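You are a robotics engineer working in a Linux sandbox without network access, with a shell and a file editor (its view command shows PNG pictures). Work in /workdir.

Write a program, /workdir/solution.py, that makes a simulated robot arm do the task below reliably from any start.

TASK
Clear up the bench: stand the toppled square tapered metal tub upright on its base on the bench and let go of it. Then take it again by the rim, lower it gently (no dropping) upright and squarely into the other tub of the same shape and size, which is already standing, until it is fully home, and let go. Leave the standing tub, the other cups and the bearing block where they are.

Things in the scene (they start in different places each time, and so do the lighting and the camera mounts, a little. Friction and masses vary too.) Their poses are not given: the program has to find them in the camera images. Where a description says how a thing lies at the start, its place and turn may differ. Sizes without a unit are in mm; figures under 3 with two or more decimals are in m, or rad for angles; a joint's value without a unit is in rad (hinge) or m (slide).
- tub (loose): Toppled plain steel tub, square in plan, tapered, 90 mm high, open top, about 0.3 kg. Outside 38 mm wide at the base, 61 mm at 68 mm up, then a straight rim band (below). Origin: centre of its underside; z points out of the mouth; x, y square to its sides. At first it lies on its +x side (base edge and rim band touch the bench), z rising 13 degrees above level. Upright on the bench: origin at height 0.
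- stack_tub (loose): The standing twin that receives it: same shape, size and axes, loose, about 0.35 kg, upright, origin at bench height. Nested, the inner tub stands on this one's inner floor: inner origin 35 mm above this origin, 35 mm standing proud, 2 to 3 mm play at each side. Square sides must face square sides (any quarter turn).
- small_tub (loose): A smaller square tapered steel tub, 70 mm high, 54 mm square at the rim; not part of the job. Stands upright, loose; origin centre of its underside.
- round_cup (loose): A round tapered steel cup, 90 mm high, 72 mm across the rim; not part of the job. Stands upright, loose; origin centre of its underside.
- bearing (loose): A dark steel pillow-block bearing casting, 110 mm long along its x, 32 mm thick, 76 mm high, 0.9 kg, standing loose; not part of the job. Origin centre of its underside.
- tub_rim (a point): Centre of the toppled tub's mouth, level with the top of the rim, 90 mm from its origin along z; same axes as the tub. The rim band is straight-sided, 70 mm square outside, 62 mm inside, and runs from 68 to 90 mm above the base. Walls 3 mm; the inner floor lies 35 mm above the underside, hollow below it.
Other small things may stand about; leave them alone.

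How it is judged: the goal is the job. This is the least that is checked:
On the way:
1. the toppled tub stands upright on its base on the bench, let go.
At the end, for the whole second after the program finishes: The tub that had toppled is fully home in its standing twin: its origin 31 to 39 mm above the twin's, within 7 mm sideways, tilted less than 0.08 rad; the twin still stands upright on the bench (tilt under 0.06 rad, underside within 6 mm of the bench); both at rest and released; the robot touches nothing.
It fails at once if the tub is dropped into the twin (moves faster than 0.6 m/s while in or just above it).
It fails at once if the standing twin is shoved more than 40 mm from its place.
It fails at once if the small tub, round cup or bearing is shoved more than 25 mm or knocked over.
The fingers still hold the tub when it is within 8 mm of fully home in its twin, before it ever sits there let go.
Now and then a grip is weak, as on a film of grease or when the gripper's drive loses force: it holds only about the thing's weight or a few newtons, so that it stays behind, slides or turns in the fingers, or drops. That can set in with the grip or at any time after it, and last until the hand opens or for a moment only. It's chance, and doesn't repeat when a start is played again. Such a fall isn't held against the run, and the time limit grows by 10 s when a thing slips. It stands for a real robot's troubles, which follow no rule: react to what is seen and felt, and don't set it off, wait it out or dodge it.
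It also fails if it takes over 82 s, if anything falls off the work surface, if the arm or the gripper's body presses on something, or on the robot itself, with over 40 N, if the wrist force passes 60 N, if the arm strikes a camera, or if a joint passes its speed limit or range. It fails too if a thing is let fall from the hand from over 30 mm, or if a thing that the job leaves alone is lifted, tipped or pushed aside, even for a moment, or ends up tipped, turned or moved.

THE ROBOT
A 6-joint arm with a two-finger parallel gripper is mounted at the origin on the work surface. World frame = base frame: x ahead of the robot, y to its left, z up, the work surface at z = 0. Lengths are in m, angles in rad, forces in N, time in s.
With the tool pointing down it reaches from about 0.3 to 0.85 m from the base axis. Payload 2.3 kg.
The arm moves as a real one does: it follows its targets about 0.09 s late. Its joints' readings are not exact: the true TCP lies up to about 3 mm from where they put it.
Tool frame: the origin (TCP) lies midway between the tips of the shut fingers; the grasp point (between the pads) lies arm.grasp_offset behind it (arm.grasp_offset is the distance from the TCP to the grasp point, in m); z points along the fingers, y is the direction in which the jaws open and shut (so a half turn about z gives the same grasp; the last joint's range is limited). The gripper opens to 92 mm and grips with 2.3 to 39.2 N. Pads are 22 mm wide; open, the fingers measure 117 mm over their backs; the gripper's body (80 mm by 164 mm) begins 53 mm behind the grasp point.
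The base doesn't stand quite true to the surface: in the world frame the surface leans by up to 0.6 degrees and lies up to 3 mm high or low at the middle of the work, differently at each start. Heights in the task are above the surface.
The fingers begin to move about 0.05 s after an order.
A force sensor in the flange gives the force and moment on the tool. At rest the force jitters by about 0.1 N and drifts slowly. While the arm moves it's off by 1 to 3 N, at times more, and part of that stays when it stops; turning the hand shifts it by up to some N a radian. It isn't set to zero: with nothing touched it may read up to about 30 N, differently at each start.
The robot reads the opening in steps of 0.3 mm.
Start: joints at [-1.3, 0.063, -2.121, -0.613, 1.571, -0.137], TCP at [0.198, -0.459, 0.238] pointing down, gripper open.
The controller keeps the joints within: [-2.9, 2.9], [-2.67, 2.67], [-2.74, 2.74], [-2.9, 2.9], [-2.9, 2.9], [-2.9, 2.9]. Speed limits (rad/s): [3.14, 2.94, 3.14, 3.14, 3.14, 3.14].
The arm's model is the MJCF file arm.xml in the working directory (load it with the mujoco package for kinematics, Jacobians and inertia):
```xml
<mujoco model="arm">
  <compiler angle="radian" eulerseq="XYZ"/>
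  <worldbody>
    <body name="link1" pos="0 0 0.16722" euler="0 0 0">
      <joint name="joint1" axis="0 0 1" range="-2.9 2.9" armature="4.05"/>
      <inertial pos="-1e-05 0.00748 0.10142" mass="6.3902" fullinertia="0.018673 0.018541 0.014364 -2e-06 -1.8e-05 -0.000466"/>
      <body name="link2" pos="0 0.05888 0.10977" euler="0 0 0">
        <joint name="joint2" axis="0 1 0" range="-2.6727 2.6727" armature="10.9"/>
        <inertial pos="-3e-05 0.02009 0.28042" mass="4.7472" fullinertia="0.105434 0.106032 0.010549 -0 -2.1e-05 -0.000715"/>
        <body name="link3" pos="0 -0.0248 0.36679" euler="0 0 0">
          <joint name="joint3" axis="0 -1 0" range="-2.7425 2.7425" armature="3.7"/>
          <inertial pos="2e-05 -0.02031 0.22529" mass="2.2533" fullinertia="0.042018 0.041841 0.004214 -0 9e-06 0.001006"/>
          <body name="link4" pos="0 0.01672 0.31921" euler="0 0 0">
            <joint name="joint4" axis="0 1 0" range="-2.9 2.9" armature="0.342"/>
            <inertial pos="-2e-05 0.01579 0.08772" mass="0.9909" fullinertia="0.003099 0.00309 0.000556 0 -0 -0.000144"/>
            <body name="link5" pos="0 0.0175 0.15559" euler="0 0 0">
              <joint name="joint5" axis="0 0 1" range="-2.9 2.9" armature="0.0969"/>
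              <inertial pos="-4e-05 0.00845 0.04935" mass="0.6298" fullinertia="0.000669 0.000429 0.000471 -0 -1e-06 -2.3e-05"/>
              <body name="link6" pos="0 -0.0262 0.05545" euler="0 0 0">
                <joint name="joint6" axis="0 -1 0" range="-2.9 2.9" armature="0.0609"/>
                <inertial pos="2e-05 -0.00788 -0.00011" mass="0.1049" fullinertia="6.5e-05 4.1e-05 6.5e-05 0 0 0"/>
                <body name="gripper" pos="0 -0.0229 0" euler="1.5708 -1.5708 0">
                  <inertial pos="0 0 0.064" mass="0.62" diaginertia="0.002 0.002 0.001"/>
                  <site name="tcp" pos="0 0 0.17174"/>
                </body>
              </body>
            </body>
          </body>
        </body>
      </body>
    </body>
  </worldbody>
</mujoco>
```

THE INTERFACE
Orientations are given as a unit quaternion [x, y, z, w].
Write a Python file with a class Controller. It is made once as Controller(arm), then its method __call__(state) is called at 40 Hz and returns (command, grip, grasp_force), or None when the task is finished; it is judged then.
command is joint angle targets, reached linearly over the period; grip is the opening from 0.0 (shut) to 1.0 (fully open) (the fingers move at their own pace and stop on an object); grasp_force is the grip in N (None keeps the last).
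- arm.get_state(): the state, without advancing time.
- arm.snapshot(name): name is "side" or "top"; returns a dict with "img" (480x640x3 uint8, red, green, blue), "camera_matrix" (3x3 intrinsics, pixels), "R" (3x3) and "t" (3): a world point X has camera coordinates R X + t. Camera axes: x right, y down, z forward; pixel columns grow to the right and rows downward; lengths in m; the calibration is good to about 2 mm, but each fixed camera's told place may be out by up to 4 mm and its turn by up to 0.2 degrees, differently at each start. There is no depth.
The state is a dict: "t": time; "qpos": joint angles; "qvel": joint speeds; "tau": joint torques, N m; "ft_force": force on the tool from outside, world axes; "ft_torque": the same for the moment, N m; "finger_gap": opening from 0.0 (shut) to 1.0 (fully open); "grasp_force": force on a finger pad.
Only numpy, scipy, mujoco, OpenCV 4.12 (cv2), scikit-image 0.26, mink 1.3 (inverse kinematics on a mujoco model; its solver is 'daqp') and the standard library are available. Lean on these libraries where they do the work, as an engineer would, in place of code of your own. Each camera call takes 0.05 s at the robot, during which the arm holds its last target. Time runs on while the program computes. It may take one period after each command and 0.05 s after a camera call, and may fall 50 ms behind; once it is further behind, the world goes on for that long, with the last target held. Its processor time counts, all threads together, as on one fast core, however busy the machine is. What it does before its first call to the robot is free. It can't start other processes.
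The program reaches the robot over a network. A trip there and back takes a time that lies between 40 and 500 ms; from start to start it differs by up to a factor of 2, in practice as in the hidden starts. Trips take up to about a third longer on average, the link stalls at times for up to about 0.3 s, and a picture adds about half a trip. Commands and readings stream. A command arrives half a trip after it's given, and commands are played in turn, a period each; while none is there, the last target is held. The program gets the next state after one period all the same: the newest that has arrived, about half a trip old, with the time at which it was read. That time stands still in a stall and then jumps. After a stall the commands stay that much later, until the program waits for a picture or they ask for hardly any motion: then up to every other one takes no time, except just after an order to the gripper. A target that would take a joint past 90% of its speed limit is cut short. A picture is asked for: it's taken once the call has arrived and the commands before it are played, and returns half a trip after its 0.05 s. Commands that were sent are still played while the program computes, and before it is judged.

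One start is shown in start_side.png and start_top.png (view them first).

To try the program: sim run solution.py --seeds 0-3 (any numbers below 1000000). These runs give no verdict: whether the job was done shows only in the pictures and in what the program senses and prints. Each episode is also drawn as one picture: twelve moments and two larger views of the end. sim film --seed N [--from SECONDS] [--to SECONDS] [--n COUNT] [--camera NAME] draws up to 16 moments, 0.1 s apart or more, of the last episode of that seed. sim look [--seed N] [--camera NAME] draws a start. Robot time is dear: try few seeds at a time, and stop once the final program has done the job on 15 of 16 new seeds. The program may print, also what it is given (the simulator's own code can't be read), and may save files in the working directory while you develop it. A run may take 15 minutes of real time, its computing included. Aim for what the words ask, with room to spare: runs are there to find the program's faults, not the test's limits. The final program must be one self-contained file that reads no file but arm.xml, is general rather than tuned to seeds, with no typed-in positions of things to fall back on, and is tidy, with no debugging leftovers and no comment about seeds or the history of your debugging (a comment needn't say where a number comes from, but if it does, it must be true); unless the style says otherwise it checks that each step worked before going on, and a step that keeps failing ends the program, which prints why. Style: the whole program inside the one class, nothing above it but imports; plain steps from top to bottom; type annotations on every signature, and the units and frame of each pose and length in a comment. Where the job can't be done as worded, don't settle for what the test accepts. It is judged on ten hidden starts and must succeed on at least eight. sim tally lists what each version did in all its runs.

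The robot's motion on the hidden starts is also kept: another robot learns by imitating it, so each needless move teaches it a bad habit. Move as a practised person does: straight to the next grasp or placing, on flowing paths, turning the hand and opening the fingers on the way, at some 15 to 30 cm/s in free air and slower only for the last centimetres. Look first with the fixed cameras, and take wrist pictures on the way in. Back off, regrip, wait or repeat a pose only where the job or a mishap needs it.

View /workdir/start_side.png

View /workdir/start_top.png

```bash
cd /workdir; ls -la; cat arm.xml; sim --help; sim run --help; sim film --help; sim look --help; nproc; python -V
```

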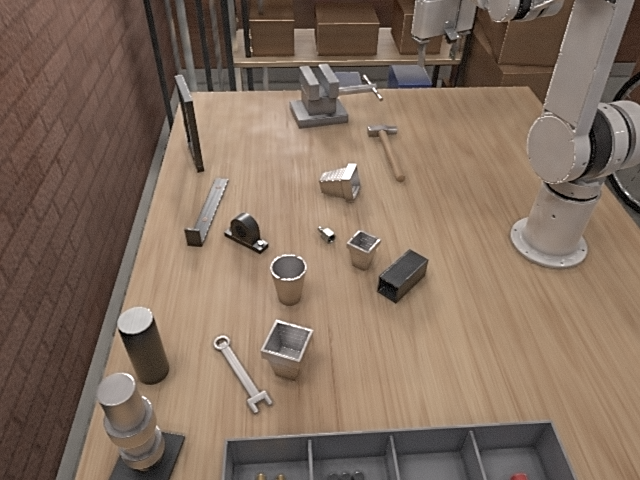

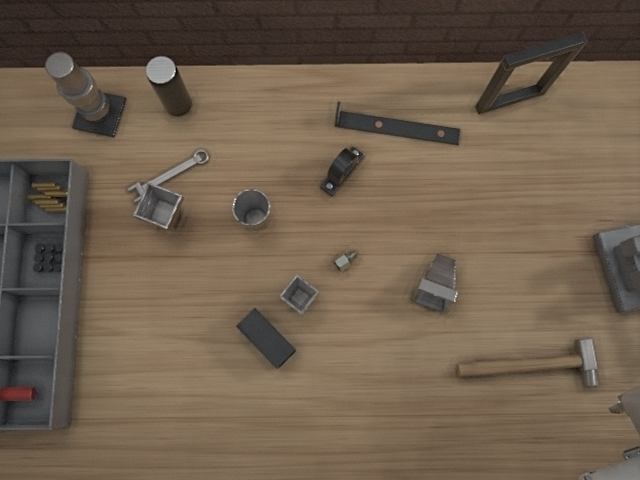

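```text
total 816
drwxr-xr-x  3 agent agent   4096 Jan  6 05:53 .
drwxr-xr-x 23 root  root    4096 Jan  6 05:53 ..
-rw-r--r--  1 agent agent   2093 Jan  1  1970 arm.xml
drwxr-xr-x  2 agent agent   4096 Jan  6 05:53 pics
-rw-r--r--  1 agent agent 446697 Jan  1  1970 start_side.png
-rw-r--r--  1 agent agent 366785 Jan  1  1970 start_top.png
<mujoco model="arm">
  <compiler angle="radian" eulerseq="XYZ"/>
  <worldbody>
    <body name="link1" pos="0 0 0.16722" euler="0 0 0">
      <joint name="joint1" axis="0 0 1" range="-2.9 2.9" armature="4.05"/>
      <inertial pos="-1e-05 0.00748 0.10142" mass="6.3902" fullinertia="0.018673 0.018541 0.014364 -2e-06 -1.8e-05 -0.000466"/>
      <body name="link2" pos="0 0.05888 0.10977" euler="0 0 0">
        <joint name="joint2" axis="0 1 0" range="-2.6727 2.6727" armature="10.9"/>
        <inertial pos="-3e-05 0.02009 0.28042" mass="4.7472" fullinertia="0.105434 0.106032 0.010549 -0 -2.1e-05 -0.000715"/>
        <body name="link3" pos="0 -0.0248 0.36679" euler="0 0 0">
          <joint name="joint3" axis="0 -1 0" range="-2.7425 2.7425" armature="3.7"/>
          <inertial pos="2e-05 -0.02031 0.22529" mass="2.2533" fullinertia="0.042018 0.041841 0.004214 -0 9e-06 0.001006"/>
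          <body name="link4" pos="0 0.01672 0.31921" euler="0 0 0">
            <joint name="joint4" axis="0 1 0" range="-2.9 2.9" armature="0.342"/>
            <inertial pos="-2e-05 0.01579 0.08772" mass="0.9909" fullinertia="0.003099 0.00309 0.000556 0 -0 -0.000144"/>
            <body name="link5" pos="0 0.0175 0.15559" euler="0 0 0">
              <joint name="joint5" axis="0 0 1" range="-2.9 2.9" armature="0.0969"/>
              <inertial pos="-4e-05 0.00845 0.04935" mass="0.6298" fullinertia="0.000669 0.000429 0.000471 -0 -1e-06 -2.3e-05"/>
              <body name="link6" pos="0 -0.0262 0.05545" euler="0 0 0">
                <joint name="joint6" axis="0 -1 0" range="-2.9 2.9" armature="0.0609"/>
                <inertial pos="2e-05 -0.00788 -0.00011" mass="0.1049" fullinertia="6.5e-05 4.1e-05 6.5e-05 0 0 0"/>
                <body name="gripper" pos="0 -0.0229 0" euler="1.5708 -1.5708 0">
                  <inertial pos="0 0 0.064" mass="0.62" diaginertia="0.002 0.002 0.001"/>
                  <site name="tcp" pos="0 0 0.17174"/>
                </body>
              </body>
            </body>
          </body>
        </body>
      </body>
    </body>
  </worldbody>
</mujoco>usage: sim [-h] {run,look,film,tally} ...

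positional arguments:
  {run,look,film,tally}

options:
  -h, --help            show this help message and exit
usage: sim run [-h] [--seeds SEEDS] [--film] program

positional arguments:
  program

options:
  -h, --help     show this help message and exit
  --seeds SEEDS
  --film
usage: sim film [-h] [--seed SEED] [--from START] [--to STOP] [--n N]
                [--camera CAMERA]

options:
  -h, --help       show this help message and exit
  --seed SEED
  --from START
  --to STOP
  --n N
  --camera CAMERA
usage: sim look [-h] [--seed SEED] [--camera CAMERA]

options:
  -h, --help       show this help message and exit
  --seed SEED
  --camera CAMERA
4
Python 3.13.15
```

```bash
cd /workdir; for s in 0 1 2; do sim look --seed $s; done; ls pics; sim tally
```

```text
picture: /workdir/pics/look_1.png
picture: /workdir/pics/look_2.png
picture: /workdir/pics/look_3.png
look_1.png
look_2.png
look_3.png
no runs yet
```

View /workdir/pics/look_1.png

View /workdir/pics/look_2.png

View /workdir/pics/look_3.png

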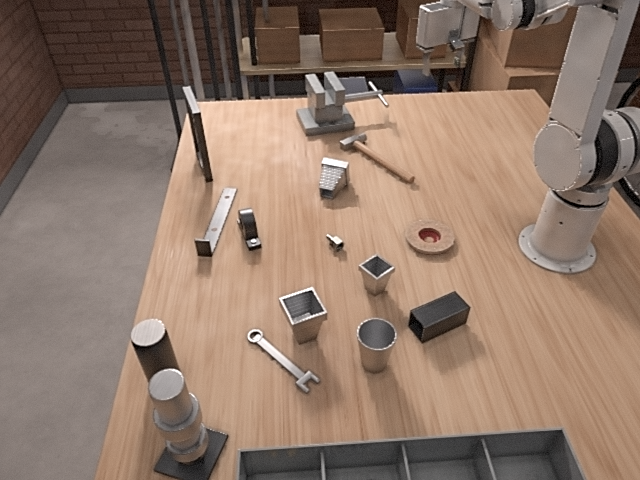

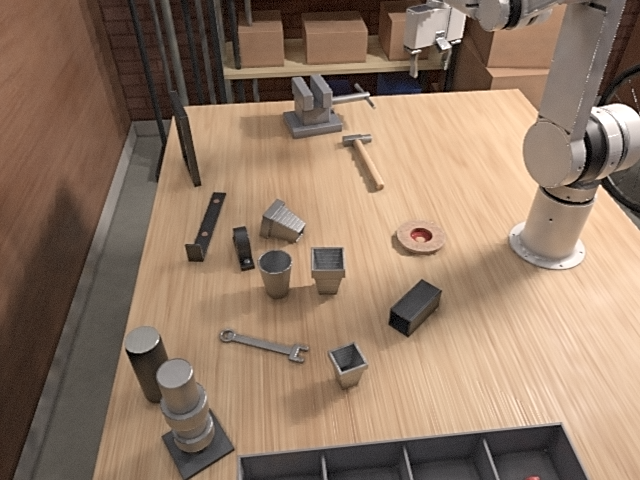

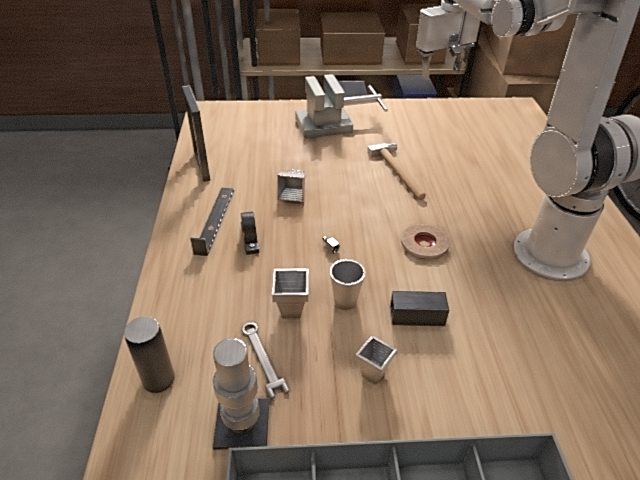

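```bash
cd /workdir; mkdir -p data dev; cat > dev/grab.py <<'E'
import numpy as np, pickle, time, glob, hashlib
class Controller:
    def __init__(self, arm):
        self.arm=arm
        d={n:arm.snapshot(n) for n in ("side","top")}
        d['state']=arm.get_state()
        print(arm.grasp_offset, [a for a in dir(arm) if not a.startswith('_')], d['state'])
        name=hashlib.md5(d['top']['R'].tobytes()).hexdigest()[:6]
        print(name)
        pickle.dump(d,open(f'/workdir/data/g_{name}.pkl','wb'))
    def __call__(self,s): return None
E
sim run dev/grab.py --seeds 0-11; ls data pics
```

```text
seed 0: ran (1.74 s)
  peaks (forces smoothed over 0.04 s; joint_speed as a share of its limit): {'wrist_N': 0.02, 'joint_speed': 0.0}
  printed:
    0.0115 ['MotionError', 'get_state', 'grasp_offset', 'snapshot'] {'t': 0.3917, 'qpos': array([-1.30000832,  0.06341735, -2.12076782, -0.61256337,  1.57078356,
           -0.13700151]), 'qvel': array([ 0.000111  ,  0.0003999 ,  0.00051169,  0.00030829, -0.00022208,
            0.00058019]), 'tau': array([-5.19291254e-02, -1.82134152e+01,  1.60233737e+01, -3.71723283e+00,
           -1.79567604e-02, -1.09827300e-03]), 'ft_force': array([  8.98389246,  17.27463989, -28.91148223]), 'ft_torque': array([ 0.54404467, -0.02396779,  0.14774372]), 'grasp_force': 0.0, 'finger_gap': 1.000217817468961}
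    52af24
seed 1: ran (1.71 s)
  peaks (forces smoothed over 0.04 s; joint_speed as a share of its limit): {'wrist_N': 0.02, 'joint_speed': 0.0}
  printed:
    0.0115 ['MotionError', 'get_state', 'grasp_offset', 'snapshot'] {'t': 0.3583, 'qpos': array([-1.30001541,  0.06340542, -2.12077985, -0.61257144,  1.57080573,
           -0.13702111]), 'qvel': array([ 5.05852564e-05,  6.36404806e-05, -9.80735128e-04,  7.67081672e-04,
            1.61375452e-03, -2.74653702e-04]), 'tau': array([ 1.04895885e-01, -1.82856221e+01,  1.59669759e+01, -3.70750719e+00,
            2.37878455e-02,  1.99524059e-03]), 'ft_force': array([  2.8353932 , -16.3739326 ,  -7.39087017]), 'ft_torque': array([ 0.03230362, -0.00234373,  0.0134546 ]), 'grasp_force': 0.0, 'finger_gap': 1.000217817468961}
    b3bb05
seed 2: ran (1.77 s)
  peaks (forces smoothed over 0.04 s; joint_speed as a share of its limit): {'wrist_N': 0.01, 'joint_speed': 0.0}
  printed:
    0.0115 ['MotionError', 'get_state', 'grasp_offset', 'snapshot'] {'t': 0.4083, 'qpos': array([-1.29999603,  0.06343427, -2.12152193, -0.61257077,  1.57079049,
           -0.13698929]), 'qvel': array([ 0.00097031,  0.00037963,  0.00151098,  0.00083597,  0.00042353,
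           -0.0003057 ]), 'tau': array([-9.91615803e-02, -1.82141960e+01,  1.37432026e+01, -3.69253521e+00,
            1.81379082e-02,  1.07084548e-02]), 'ft_force': array([ -0.72252683,  -6.22422349, -24.76457944]), 'ft_torque': array([ 0.16551167, -0.371131  ,  0.08904405]), 'grasp_force': 0.0, 'finger_gap': 1.000217817468961}
    ab9705
seed 3: ran (1.72 s)
  peaks (forces smoothed over 0.04 s; joint_speed as a share of its limit): {'wrist_N': 0.01, 'joint_speed': 0.0}
  printed:
    0.0115 ['MotionError', 'get_state', 'grasp_offset', 'snapshot'] {'t': 0.3667, 'qpos': array([-1.30000469,  0.06343069, -2.12155214, -0.6125465 ,  1.57079792,
           -0.13702457]), 'qvel': array([-4.58175567e-04, -1.00483285e-03,  1.02636674e-03, -4.25858985e-04,
           -5.98428636e-05, -3.16409517e-04]), 'tau': array([-1.58341217e-01, -1.83008863e+01,  1.36981983e+01, -3.70731030e+00,
           -4.08227733e-02,  1.01089452e-02]), 'ft_force': array([8.11019189, 0.06351245, 0.73967369]), 'ft_torque': array([-0.00782788, -0.09473456,  0.06883288]), 'grasp_force': 0.0, 'finger_gap': 1.000217817468961}
    5291f3
seed 4: ran (1.87 s)
  peaks (forces smoothed over 0.04 s; joint_speed as a share of its limit): {'wrist_N': 0.02, 'joint_speed': 0.0}
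  printed:
    0.0115 ['MotionError', 'get_state', 'grasp_offset', 'snapshot'] {'t': 0.4917, 'qpos': array([-1.29998909,  0.06389901, -2.12156736, -0.61255225,  1.5707699 ,
           -0.13700748]), 'qvel': array([-6.05145230e-04,  5.61671650e-07, -7.61695421e-04,  1.10098859e-03,
            2.69063272e-04, -1.29111614e-03]), 'tau': array([ 9.36424980e-02, -1.55649758e+01,  1.36824835e+01, -3.68389094e+00,
            2.34257584e-03, -2.79332810e-02]), 'ft_force': array([-20.19733335,  -1.49670169,  -5.98542997]), 'ft_torque': array([-0.08532516,  0.55547181,  0.12420807]), 'grasp_force': 0.0, 'finger_gap': 1.000217817468961}
    4fa24a
seed 5: ran (1.87 s)
  peaks (forces smoothed over 0.04 s; joint_speed as a share of its limit): {'wrist_N': 0.02, 'joint_speed': 0.0}
  printed:
    0.0115 ['MotionError', 'get_state', 'grasp_offset', 'snapshot'] {'t': 0.4917, 'qpos': array([-1.2999967 ,  0.06345242, -2.12081021, -0.61253772,  1.5708165 ,
           -0.13702902]), 'qvel': array([-6.76031143e-05, -1.87700948e-04,  5.47127213e-04, -1.45316232e-04,
            3.37736171e-04, -1.09510719e-04]), 'tau': array([-1.18359989e-01, -1.81359581e+01,  1.61225150e+01, -3.69381278e+00,
           -9.21940565e-03, -2.79526738e-02]), 'ft_force': array([  4.02446677, -20.27040004,  -3.94554843]), 'ft_torque': array([-1.38153323, -0.16060021, -0.563333  ]), 'grasp_force': 0.0, 'finger_gap': 1.000217817468961}
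    28a50e
seed 6: ran (1.89 s)
  peaks (forces smoothed over 0.04 s; joint_speed as a share of its limit): {'wrist_N': 0.01, 'joint_speed': 0.0}
  printed:
    0.0115 ['MotionError', 'get_state', 'grasp_offset', 'snapshot'] {'t': 0.5167, 'qpos': array([-1.30001781,  0.06389262, -2.1215738 , -0.61256367,  1.57079026,
           -0.13698855]), 'qvel': array([ 0.00038597,  0.00073075, -0.00015048, -0.00097744, -0.00112923,
            0.00034075]), 'tau': array([ 3.37637566e-02, -1.54475160e+01,  1.36973861e+01, -3.69157401e+00,
            2.55077918e-03,  1.69949132e-02]), 'ft_force': array([-9.07579684, 22.86175821,  2.56636635]), 'ft_torque': array([ 0.68259984,  0.35621009, -0.70362548]), 'grasp_force': 0.0, 'finger_gap': 1.000217817468961}
    e6b995
seed 7: ran (1.85 s)
  peaks (forces smoothed over 0.04 s; joint_speed as a share of its limit): {'wrist_N': 0.01, 'joint_speed': 0.0}
  printed:
    0.0115 ['MotionError', 'get_state', 'grasp_offset', 'snapshot'] {'t': 0.475, 'qpos': array([-1.3000124 ,  0.0634244 , -2.12153782, -0.61254983,  1.57078925,
           -0.13700232]), 'qvel': array([-0.00035603, -0.0012899 ,  0.0011965 ,  0.00073046,  0.000442  ,
            0.00044514]), 'tau': array([-1.82116340e-01, -1.82330025e+01,  1.37433557e+01, -3.68047089e+00,
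            7.66852667e-03,  2.03361142e-02]), 'ft_force': array([  4.90953861, -15.95559462,   1.75805104]), 'ft_torque': array([-0.3792583 , -0.13545113, -0.16291984]), 'grasp_force': 0.0, 'finger_gap': 1.000217817468961}
    862c8f
seed 8: ran (1.82 s)
  peaks (forces smoothed over 0.04 s; joint_speed as a share of its limit): {'wrist_N': 0.01, 'joint_speed': 0.0}
  printed:
    0.0115 ['MotionError', 'get_state', 'grasp_offset', 'snapshot'] {'t': 0.4583, 'qpos': array([-1.29998951,  0.06343495, -2.12077605, -0.61254966,  1.57077579,
           -0.13699294]), 'qvel': array([-9.51465987e-04,  2.77665447e-04, -2.50434450e-04, -2.48527321e-04,
           -3.64957151e-05, -9.26143436e-04]), 'tau': array([ 7.02172999e-02, -1.83460544e+01,  1.59956969e+01, -3.73912595e+00,
           -4.53487022e-02,  5.40985056e-03]), 'ft_force': array([-0.46051252,  0.81809491, 14.47842902]), 'ft_torque': array([ 0.25270124, -0.04622562,  0.00907978]), 'grasp_force': 0.0, 'finger_gap': 1.000217817468961}
    d1099e
seed 9: ran (1.7 s)
  peaks (forces smoothed over 0.04 s; joint_speed as a share of its limit): {'wrist_N': 0.03, 'joint_speed': 0.0}
  printed:
    0.0115 ['MotionError', 'get_state', 'grasp_offset', 'snapshot'] {'t': 0.35, 'qpos': array([-1.30000584,  0.06390434, -2.1207714 , -0.61255445,  1.57079703,
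           -0.13701384]), 'qvel': array([-0.00055081, -0.00132083,  0.00037937,  0.00022199, -0.00044306,
           -0.00026378]), 'tau': array([ 1.54510580e-01, -1.55867692e+01,  1.59618426e+01, -3.71003607e+00,
           -5.11866332e-03, -3.32223579e-02]), 'ft_force': array([ -8.79019249,  -5.86960192, -12.9069083 ]), 'ft_torque': array([-0.18831021,  0.01709456,  0.13487938]), 'grasp_force': 0.0, 'finger_gap': 1.000217817468961}
    6986c7
seed 10: ran (1.78 s)
  peaks (forces smoothed over 0.04 s; joint_speed as a share of its limit): {'wrist_N': 0.01, 'joint_speed': 0.0}
  printed:
    0.0115 ['MotionError', 'get_state', 'grasp_offset', 'snapshot'] {'t': 0.425, 'qpos': array([-1.29996106,  0.0634303 , -2.12154005, -0.61255644,  1.57078587,
           -0.13698538]), 'qvel': array([-0.00023978,  0.00192307, -0.00032354, -0.00064877, -0.00052993,
           -0.00119333]), 'tau': array([ 4.79055911e-02, -1.82635589e+01,  1.37176802e+01, -3.71608085e+00,
            1.33934426e-02,  3.33342522e-02]), 'ft_force': array([ 5.8446124 , 29.90649979, 17.35578532]), 'ft_torque': array([-0.40906824,  0.70339532, -1.08772041]), 'grasp_force': 0.0, 'finger_gap': 1.000217817468961}
    7e5684
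seed 11: ran (1.77 s)
  peaks (forces smoothed over 0.04 s; joint_speed as a share of its limit): {'wrist_N': 0.02, 'joint_speed': 0.0}
  printed:
    0.0115 ['MotionError', 'get_state', 'grasp_offset', 'snapshot'] {'t': 0.4167, 'qpos': array([-1.29998497,  0.06392428, -2.12155233, -0.61259567,  1.57082699,
           -0.13696397]), 'qvel': array([-2.46818858e-05,  1.61016126e-03, -5.89130262e-04,  7.33422028e-04,
            7.53401603e-04, -1.79560800e-04]), 'tau': array([-7.74235588e-03, -1.56771190e+01,  1.36335940e+01, -3.68925772e+00,
            1.46094369e-02,  1.43248683e-02]), 'ft_force': array([-13.47794428,   8.56465818, -10.09008428]), 'ft_torque': array([ 0.05764505,  0.01536093, -0.05912691]), 'grasp_force': 0.0, 'finger_gap': 1.000217817468961}
    032001
12 run
data:
g_032001.pkl
g_28a50e.pkl
g_4fa24a.pkl
g_5291f3.pkl
g_52af24.pkl
g_6986c7.pkl
g_7e5684.pkl
g_862c8f.pkl
g_ab9705.pkl
g_b3bb05.pkl
g_d1099e.pkl
g_e6b995.pkl

pics:
look_1.png
look_2.png
look_3.png
```

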